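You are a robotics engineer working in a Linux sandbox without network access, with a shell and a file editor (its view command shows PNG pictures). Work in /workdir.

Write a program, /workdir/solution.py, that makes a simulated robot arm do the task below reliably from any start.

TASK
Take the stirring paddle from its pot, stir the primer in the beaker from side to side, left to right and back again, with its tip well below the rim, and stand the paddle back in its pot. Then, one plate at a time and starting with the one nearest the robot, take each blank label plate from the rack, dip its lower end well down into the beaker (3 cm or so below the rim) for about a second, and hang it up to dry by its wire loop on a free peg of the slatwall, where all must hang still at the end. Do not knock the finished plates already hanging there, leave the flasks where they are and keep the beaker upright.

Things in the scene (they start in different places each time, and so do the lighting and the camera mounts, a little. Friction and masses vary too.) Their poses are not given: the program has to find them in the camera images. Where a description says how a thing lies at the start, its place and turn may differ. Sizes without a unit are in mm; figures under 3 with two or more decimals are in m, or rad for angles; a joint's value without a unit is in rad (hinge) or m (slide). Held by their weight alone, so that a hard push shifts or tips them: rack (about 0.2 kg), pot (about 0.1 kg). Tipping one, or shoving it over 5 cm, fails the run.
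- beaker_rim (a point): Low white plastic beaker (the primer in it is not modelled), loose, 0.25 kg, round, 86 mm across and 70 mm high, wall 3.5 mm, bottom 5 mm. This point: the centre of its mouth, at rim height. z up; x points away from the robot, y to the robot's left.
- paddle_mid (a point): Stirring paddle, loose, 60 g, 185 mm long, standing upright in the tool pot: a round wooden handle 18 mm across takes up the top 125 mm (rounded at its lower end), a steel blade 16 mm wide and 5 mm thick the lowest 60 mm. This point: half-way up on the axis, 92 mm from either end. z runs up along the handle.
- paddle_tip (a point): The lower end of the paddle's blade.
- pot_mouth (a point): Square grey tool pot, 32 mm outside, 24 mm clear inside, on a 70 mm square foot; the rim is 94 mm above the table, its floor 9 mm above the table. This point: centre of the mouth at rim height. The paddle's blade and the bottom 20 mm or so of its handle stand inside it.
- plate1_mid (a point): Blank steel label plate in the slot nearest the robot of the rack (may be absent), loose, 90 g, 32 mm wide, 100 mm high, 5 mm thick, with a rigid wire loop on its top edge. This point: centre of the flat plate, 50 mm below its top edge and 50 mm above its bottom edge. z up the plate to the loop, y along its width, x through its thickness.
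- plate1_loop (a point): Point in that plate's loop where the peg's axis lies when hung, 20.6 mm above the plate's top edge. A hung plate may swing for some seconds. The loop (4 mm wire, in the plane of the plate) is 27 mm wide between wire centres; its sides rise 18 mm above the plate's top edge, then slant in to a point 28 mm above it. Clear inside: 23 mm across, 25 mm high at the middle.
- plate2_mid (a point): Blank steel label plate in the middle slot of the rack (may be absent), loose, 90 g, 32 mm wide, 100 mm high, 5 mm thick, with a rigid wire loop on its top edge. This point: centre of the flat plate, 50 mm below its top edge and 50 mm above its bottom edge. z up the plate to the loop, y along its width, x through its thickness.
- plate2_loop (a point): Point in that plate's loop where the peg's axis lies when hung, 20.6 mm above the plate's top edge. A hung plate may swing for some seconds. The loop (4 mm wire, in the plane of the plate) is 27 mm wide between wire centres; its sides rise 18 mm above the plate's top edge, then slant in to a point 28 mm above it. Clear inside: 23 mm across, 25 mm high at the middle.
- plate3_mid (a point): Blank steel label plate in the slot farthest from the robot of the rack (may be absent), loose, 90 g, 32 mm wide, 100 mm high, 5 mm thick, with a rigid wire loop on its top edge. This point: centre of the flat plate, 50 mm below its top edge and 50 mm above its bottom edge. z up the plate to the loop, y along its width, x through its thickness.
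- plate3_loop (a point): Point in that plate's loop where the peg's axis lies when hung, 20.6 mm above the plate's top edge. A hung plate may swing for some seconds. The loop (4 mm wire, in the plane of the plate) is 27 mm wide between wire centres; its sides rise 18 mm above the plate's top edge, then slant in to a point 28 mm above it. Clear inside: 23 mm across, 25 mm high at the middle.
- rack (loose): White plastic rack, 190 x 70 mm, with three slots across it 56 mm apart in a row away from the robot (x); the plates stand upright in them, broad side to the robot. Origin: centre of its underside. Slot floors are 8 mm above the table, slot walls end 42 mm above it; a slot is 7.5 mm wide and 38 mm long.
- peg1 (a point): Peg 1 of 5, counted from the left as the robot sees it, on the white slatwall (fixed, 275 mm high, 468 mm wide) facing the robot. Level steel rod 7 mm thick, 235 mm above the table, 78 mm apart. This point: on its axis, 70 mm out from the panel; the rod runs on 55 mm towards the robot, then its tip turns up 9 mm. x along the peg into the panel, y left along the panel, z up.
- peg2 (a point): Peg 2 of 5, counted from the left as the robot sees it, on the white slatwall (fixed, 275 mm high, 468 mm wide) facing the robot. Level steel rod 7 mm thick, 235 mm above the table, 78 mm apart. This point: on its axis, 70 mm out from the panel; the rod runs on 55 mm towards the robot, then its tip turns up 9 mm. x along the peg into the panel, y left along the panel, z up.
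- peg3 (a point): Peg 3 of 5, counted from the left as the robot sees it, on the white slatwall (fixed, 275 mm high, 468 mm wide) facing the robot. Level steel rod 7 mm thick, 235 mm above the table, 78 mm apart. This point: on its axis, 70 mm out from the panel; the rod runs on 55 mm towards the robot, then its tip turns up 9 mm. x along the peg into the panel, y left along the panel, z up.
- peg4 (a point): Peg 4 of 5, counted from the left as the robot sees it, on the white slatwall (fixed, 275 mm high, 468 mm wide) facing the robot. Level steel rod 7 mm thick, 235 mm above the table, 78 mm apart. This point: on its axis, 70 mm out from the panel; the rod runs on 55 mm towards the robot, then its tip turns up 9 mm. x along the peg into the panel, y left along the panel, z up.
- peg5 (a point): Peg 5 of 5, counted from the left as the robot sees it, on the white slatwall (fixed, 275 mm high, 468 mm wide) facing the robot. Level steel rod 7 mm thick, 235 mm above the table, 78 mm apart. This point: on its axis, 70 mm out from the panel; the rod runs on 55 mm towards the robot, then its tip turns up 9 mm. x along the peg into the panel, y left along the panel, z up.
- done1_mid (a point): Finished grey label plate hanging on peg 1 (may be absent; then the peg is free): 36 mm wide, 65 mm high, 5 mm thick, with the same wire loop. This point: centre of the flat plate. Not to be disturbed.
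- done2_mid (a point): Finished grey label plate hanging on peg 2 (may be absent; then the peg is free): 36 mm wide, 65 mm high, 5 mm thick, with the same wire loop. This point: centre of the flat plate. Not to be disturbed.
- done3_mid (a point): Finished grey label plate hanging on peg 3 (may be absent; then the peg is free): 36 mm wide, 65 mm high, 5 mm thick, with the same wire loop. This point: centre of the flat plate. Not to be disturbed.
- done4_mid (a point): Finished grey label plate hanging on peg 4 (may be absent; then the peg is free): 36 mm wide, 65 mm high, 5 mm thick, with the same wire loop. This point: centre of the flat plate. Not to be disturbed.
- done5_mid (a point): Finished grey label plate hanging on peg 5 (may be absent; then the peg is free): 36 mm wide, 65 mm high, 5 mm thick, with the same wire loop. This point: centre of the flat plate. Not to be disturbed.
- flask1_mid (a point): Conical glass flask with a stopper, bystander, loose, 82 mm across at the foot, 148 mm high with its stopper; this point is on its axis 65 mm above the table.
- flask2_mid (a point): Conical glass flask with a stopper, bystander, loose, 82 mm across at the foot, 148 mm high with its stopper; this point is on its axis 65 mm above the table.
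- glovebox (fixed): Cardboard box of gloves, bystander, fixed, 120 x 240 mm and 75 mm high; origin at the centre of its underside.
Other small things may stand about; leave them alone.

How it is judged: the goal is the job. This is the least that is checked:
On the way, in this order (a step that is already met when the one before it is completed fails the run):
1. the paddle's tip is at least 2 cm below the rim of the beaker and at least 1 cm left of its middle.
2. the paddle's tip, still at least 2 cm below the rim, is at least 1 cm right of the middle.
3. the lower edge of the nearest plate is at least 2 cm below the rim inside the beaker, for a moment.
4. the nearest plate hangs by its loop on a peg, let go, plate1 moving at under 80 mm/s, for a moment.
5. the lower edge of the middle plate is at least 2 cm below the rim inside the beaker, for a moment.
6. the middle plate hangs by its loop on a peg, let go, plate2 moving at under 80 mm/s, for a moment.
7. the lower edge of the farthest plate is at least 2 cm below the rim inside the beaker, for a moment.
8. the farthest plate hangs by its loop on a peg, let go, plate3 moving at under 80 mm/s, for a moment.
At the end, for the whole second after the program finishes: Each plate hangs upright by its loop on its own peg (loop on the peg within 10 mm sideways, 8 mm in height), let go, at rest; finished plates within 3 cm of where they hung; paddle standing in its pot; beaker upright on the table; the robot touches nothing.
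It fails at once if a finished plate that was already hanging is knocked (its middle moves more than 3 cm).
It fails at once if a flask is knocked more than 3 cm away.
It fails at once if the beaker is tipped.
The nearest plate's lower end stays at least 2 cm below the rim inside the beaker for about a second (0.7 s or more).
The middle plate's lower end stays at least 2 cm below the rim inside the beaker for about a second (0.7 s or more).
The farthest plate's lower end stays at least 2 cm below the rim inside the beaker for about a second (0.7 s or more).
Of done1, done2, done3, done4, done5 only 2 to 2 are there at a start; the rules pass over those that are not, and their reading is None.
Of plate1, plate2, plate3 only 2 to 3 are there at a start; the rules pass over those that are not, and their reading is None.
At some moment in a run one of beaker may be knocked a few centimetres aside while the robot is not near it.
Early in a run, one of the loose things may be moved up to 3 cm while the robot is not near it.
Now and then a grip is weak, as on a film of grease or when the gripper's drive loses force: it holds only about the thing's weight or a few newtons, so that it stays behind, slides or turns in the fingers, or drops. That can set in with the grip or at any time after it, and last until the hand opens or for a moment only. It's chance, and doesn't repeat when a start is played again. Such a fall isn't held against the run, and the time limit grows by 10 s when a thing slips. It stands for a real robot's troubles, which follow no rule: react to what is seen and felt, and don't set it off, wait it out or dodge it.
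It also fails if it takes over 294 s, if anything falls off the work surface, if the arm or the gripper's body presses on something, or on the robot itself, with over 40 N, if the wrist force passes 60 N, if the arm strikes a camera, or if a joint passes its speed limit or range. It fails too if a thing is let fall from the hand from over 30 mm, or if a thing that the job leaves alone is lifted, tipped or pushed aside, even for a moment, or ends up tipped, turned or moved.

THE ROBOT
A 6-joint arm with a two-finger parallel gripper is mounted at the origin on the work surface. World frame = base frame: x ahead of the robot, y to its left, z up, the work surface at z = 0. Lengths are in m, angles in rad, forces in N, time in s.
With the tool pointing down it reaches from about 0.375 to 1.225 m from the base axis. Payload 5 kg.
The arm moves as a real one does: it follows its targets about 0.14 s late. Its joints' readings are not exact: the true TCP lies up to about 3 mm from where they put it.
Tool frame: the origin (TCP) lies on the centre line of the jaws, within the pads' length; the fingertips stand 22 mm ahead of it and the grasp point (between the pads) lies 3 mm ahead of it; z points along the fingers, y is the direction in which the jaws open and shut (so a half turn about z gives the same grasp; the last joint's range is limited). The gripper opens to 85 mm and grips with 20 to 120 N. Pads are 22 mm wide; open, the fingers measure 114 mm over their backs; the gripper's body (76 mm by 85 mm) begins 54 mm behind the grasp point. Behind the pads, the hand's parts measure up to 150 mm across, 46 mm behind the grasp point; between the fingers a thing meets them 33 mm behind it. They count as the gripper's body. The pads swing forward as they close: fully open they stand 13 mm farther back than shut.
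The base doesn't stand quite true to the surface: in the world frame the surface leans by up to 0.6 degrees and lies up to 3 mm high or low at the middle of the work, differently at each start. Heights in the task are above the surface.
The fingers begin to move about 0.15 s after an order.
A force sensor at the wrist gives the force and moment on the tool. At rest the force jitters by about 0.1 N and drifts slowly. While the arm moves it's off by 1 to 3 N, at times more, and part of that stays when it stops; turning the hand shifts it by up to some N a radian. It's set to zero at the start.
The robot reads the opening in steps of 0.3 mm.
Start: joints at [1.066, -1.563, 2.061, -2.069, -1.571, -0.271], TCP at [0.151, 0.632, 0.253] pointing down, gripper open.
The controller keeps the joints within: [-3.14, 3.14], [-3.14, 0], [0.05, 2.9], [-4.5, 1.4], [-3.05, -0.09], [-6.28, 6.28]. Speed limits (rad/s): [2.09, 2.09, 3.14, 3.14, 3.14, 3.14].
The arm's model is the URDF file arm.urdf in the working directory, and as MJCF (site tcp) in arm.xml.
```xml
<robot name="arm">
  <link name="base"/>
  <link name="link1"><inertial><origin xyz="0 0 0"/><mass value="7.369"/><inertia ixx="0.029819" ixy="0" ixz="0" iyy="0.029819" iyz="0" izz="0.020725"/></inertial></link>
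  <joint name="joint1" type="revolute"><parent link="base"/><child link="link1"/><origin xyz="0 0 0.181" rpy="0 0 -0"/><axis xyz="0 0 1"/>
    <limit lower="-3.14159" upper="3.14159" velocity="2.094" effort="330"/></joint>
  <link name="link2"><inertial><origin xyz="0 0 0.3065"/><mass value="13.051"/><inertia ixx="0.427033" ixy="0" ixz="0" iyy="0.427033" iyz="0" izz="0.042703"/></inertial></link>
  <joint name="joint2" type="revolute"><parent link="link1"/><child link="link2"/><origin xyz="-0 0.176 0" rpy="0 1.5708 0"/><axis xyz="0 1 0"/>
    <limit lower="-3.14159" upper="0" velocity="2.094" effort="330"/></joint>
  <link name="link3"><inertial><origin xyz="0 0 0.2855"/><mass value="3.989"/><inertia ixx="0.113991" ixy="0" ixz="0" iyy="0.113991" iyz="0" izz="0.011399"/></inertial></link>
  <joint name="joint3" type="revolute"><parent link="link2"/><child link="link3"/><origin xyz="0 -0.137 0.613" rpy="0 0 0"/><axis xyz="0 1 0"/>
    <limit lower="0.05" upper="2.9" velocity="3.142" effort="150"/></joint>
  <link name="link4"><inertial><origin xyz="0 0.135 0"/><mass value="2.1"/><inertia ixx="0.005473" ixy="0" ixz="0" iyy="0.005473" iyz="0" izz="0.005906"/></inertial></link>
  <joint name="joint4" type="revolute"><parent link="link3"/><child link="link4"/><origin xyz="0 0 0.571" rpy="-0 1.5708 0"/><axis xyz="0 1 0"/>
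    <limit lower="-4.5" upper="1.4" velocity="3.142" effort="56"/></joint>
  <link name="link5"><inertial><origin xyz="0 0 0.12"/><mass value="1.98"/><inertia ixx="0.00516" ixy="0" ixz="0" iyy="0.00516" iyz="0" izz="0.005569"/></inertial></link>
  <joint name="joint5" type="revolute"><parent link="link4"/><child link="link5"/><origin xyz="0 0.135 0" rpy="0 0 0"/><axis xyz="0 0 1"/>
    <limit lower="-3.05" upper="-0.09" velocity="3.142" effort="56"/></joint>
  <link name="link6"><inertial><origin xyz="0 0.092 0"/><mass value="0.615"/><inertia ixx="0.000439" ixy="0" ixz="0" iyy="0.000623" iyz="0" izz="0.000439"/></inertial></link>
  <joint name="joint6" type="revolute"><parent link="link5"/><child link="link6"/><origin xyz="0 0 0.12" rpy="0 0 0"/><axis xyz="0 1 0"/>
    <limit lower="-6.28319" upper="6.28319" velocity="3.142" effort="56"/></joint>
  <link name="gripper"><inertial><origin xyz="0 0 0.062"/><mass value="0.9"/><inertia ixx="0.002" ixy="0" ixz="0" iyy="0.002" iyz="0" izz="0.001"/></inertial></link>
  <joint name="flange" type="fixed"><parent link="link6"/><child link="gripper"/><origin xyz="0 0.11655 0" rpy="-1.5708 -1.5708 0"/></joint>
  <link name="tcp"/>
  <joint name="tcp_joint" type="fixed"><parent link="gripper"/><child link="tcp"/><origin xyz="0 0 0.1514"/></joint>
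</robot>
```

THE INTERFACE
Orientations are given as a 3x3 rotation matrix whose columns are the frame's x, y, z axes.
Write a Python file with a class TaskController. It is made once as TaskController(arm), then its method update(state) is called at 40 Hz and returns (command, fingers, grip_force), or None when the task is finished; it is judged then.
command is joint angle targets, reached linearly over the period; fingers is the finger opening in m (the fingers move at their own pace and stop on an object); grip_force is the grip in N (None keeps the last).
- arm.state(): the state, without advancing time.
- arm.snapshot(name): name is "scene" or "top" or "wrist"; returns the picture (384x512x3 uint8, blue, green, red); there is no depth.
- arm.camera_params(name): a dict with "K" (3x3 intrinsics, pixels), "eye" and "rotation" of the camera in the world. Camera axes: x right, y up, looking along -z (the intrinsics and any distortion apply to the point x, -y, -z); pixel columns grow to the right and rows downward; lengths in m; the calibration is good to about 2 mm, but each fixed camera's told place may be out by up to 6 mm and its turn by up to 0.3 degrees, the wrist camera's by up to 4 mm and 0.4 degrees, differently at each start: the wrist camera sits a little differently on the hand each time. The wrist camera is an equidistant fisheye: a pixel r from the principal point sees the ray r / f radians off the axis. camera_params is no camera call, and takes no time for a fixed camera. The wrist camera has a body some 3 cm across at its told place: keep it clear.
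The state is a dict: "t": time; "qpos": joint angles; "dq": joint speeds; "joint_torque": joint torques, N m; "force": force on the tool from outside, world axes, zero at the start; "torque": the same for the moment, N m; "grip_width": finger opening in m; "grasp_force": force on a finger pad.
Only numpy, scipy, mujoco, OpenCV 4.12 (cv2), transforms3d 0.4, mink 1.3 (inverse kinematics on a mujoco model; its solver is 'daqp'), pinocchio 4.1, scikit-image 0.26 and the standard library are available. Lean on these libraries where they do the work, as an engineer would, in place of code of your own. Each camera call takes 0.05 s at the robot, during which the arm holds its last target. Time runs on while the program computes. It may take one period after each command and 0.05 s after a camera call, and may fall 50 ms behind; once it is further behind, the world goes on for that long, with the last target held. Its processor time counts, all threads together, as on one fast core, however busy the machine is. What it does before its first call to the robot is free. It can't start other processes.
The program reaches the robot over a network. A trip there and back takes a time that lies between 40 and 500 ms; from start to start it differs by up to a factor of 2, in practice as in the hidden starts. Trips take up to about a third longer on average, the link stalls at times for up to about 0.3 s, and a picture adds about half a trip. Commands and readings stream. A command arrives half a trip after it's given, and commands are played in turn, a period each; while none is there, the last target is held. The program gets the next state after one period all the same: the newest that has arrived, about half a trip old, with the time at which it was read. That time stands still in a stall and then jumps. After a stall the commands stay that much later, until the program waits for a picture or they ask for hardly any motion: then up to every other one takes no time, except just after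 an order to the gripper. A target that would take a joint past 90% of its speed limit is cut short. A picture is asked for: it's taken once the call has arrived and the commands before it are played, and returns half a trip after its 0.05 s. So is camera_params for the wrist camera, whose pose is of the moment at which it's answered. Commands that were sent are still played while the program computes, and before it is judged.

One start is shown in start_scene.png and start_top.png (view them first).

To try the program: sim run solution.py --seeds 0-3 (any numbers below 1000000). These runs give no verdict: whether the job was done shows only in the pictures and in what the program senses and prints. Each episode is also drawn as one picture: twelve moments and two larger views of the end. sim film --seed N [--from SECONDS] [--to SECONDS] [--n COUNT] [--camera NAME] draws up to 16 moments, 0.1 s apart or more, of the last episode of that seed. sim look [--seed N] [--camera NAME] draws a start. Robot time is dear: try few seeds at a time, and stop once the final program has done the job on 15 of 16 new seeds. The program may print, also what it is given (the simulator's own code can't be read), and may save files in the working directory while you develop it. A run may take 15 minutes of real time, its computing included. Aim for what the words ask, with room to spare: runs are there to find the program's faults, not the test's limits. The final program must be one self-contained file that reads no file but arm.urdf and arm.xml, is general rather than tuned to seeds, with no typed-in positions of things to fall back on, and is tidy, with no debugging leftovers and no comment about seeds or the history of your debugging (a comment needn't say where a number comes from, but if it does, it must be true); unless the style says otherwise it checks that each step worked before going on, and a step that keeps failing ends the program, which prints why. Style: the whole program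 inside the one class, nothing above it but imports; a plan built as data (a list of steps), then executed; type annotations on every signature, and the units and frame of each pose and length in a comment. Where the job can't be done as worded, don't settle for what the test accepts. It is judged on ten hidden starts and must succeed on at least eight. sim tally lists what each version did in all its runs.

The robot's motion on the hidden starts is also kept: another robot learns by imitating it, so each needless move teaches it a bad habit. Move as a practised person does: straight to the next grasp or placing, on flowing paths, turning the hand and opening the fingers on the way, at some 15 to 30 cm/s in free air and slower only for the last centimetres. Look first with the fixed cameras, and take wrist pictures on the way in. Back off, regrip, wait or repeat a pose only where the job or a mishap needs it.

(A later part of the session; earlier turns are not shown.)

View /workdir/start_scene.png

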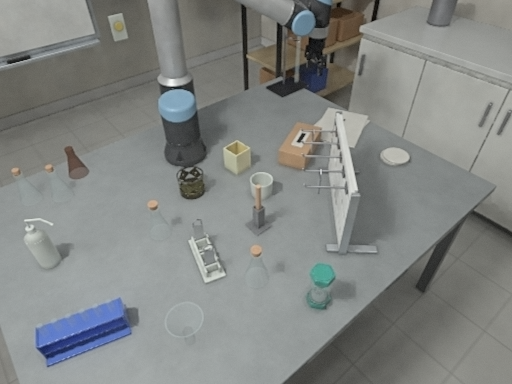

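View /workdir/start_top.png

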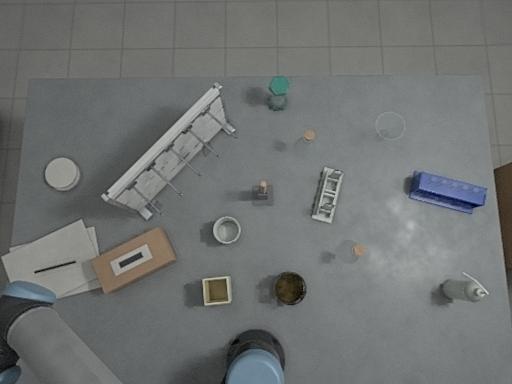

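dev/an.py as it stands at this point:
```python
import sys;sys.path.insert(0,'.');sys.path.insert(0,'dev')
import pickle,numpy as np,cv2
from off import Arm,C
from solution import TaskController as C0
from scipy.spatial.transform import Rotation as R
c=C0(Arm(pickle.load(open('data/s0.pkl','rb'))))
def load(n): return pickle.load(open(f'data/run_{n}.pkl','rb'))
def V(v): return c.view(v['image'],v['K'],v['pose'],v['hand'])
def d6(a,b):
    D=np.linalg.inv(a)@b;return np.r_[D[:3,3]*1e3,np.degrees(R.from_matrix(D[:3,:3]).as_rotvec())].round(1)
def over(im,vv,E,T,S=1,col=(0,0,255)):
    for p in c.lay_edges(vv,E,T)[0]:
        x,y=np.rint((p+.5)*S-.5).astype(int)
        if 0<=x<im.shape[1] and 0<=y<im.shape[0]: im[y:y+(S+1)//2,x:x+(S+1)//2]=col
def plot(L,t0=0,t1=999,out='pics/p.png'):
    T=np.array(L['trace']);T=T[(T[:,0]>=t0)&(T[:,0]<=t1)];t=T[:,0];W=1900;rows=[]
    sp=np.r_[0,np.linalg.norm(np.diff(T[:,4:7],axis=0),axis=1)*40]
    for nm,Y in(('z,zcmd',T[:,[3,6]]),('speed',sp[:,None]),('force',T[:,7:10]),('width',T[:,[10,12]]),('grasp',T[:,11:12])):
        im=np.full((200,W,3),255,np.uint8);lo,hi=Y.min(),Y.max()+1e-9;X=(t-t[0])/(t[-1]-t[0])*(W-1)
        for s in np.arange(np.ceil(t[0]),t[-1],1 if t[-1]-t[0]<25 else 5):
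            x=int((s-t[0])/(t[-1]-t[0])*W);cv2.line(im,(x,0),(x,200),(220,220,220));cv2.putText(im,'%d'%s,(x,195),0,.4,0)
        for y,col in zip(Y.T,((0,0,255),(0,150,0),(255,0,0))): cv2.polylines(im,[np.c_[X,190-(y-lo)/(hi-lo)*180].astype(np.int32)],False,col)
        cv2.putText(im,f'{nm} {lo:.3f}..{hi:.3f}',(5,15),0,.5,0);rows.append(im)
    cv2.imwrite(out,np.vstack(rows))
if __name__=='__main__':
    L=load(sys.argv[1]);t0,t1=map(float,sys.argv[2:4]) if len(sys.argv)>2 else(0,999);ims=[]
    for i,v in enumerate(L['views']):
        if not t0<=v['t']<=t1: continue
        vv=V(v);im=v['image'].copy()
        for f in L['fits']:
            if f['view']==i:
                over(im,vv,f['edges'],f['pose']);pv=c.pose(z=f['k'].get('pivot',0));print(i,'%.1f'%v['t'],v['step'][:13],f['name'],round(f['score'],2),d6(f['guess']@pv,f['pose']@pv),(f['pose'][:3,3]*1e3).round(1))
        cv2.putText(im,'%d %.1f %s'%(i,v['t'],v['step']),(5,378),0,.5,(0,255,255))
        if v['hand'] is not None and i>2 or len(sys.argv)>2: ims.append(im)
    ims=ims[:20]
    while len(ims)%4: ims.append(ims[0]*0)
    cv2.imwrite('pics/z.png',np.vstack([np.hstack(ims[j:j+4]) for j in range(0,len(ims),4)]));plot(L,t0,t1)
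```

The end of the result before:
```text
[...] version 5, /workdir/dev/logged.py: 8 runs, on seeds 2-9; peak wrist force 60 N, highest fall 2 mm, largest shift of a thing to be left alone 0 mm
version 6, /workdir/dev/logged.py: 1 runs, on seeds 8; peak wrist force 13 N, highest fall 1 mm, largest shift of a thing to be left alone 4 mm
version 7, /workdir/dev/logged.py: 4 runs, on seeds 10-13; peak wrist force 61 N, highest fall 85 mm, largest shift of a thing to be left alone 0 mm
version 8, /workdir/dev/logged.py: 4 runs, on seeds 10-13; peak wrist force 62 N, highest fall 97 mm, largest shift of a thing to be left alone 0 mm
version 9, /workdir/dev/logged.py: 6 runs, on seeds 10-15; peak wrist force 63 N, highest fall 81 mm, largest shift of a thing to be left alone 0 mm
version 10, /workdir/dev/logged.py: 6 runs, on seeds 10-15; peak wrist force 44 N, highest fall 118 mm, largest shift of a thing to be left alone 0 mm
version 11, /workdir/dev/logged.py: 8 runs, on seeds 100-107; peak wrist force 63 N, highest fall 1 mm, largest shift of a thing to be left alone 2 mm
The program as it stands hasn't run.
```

```bash
cd /workdir && sed -n '888,928p' solution.py; cat dev/an.py; python - <<'E'
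import pickle,cv2,numpy as np
L=pickle.load(open('data/run_221053717.pkl','rb'))
v=L['views'];print(len(v),[x['step'] for x in v])
ims=[x['image'] for x in v]
ims=ims[:2]+ims[3:5]
cv2.imwrite('pics/z.png',cv2.resize(np.vstack([np.hstack(ims[:2]),np.hstack(ims[2:])]),None,fx=1.6,fy=1.6))
E
```

View /workdir/pics/z.png

```text
    def plane_edges(self, view: SimpleNamespace, z: float) -> np.ndarray:
        """Doubled-angle edge directions on the grid, relative to the world's x."""
        field = self.edge_fields(self.on_plane(view, view.grey, z), 0.03)[1][..., :2] * np.float32((-1, 1))
        return field * self.on_plane(view, view.wanted, z)[..., None]

    def mean_at(self, grid: np.ndarray, offsets: np.ndarray) -> np.ndarray:
        """For each cell, the mean of the grid at these offsets (x, y in m) from it."""
        cells = np.rint(offsets / self.CELL).astype(int)
        border = abs(cells).max()
        padded, total = np.pad(grid, border), np.zeros_like(grid)
        for row, column in cells + border:
            total += padded[row:row + grid.shape[0], column:column + grid.shape[1]]
        return total / len(cells)

    def peak(self, grid: np.ndarray) -> tuple[float, float, float]:
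        """The highest value of a grid, and its x and y (world, m)."""
        row, column = np.unravel_index(grid.argmax(), grid.shape)
        return float(grid[row, column]), self.GRID_X[row], self.GRID_Y[column]

    def spot_lines(self, views: list[SimpleNamespace], layers: list[tuple], yaws: np.ndarray) -> tuple[float, float, float, float]:
        """Best (score, x, y, yaw) for layers of level edges, each (height, xs, ys, direction of their normal)."""
        fields = {z: sum(self.plane_edges(view, z) for view in views) for z in {layer[0] for layer in layers}}

        def best(yaw: float) -> tuple[float, float, float, float]:
            turn = self.pose(rz=yaw)[:2, :2]
            return *self.peak(sum(self.mean_at(fields[z] @ np.float32((np.cos(2 * (yaw + normal)), np.sin(2 * (yaw + normal)))),
                                               np.array([(x, y) for x in xs for y in ys]) @ turn.T)
                                  for z, xs, ys, normal in layers)), yaw

        return max(best(yaw) for yaw in yaws)

    def spot_wall(self, views: list[SimpleNamespace]) -> np.ndarray:
        layers = [(self.PEG_HEIGHT, np.linspace(-0.045, 0.05, 6), self.PEGS, np.pi / 2),
                  (0.275, [0.08], np.linspace(-0.215, 0.215, 15), 0.0)]
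        score, x, y, yaw = self.spot_lines(views, layers, np.arange(-1.3, 1.3, 0.045))
        self.require(score > 1.0, "the slatwall is not in sight")
        return self.placed((x, y, self.PEG_HEIGHT), yaw)

    def spot_rack(self, views: list[SimpleNamespace]) -> np.ndarray:
        layers = [(0.006, np.linspace(-0.085, 0.085, 10), (-0.035, 0.035), np.pi / 2),
                  (0.006, (-0.095, 0.095), np.linspace(-0.026, 0.026, 4), 0.0),
import sys;sys.path.insert(0,'.');sys.path.insert(0,'dev')
import pickle,numpy as np,cv2
from off import Arm,C
from solution import TaskController as C0
from scipy.spatial.transform import Rotation as R
c=C0(Arm(pickle.load(open('data/s0.pkl','rb'))))
def load(n): return pickle.load(open(f'data/run_{n}.pkl','rb'))
def V(v): return c.view(v['image'],v['K'],v['pose'],v['hand'])
def d6(a,b):
    D=np.linalg.inv(a)@b;return np.r_[D[:3,3]*1e3,np.degrees(R.from_matrix(D[:3,:3]).as_rotvec())].round(1)
def over(im,vv,E,T,S=1,col=(0,0,255)):
    for p in c.lay_edges(vv,E,T)[0]:
        x,y=np.rint((p+.5)*S-.5).astype(int)
        if 0<=x<im.shape[1] and 0<=y<im.shape[0]: im[y:y+(S+1)//2,x:x+(S+1)//2]=col
def plot(L,t0=0,t1=999,out='pics/p.png'):
    T=np.array(L['trace']);T=T[(T[:,0]>=t0)&(T[:,0]<=t1)];t=T[:,0];W=1900;rows=[]
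    sp=np.r_[0,np.linalg.norm(np.diff(T[:,4:7],axis=0),axis=1)*40]
    for nm,Y in(('z,zcmd',T[:,[3,6]]),('speed',sp[:,None]),('force',T[:,7:10]),('width',T[:,[10,12]]),('grasp',T[:,11:12])):
        im=np.full((200,W,3),255,np.uint8);lo,hi=Y.min(),Y.max()+1e-9;X=(t-t[0])/(t[-1]-t[0])*(W-1)
        for s in np.arange(np.ceil(t[0]),t[-1],1 if t[-1]-t[0]<25 else 5):
            x=int((s-t[0])/(t[-1]-t[0])*W);cv2.line(im,(x,0),(x,200),(220,220,220));cv2.putText(im,'%d'%s,(x,195),0,.4,0)
        for y,col in zip(Y.T,((0,0,255),(0,150,0),(255,0,0))): cv2.polylines(im,[np.c_[X,190-(y-lo)/(hi-lo)*180].astype(np.int32)],False,col)
        cv2.putText(im,f'{nm} {lo:.3f}..{hi:.3f}',(5,15),0,.5,0);rows.append(im)
    cv2.imwrite(out,np.vstack(rows))
if __name__=='__main__':
    L=load(sys.argv[1]);t0,t1=map(float,sys.argv[2:4]) if len(sys.argv)>2 else(0,999);ims=[]
    for i,v in enumerate(L['views']):
        if not t0<=v['t']<=t1: continue
        vv=V(v);im=v['image'].copy()
        for f in L['fits']:
            if f['view']==i:
                over(im,vv,f['edges'],f['pose']);pv=c.pose(z=f['k'].get('pivot',0));print(i,'%.1f'%v['t'],v['step'][:13],f['name'],round(f['score'],2),d6(f['guess']@pv,f['pose']@pv),(f['pose'][:3,3]*1e3).round(1))
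        cv2.putText(im,'%d %.1f %s'%(i,v['t'],v['step']),(5,378),0,.5,(0,255,255))
        if v['hand'] is not None and i>2 or len(sys.argv)>2: ims.append(im)
    ims=ims[:20]
    while len(ims)%4: ims.append(ims[0]*0)
    cv2.imwrite('pics/z.png',np.vstack([np.hstack(ims[j:j+4]) for j in range(0,len(ims),4)]));plot(L,t0,t1)
5 ['survey the table', 'survey the table', 'survey the table', 'find the free pegs', 'take the paddle']
```

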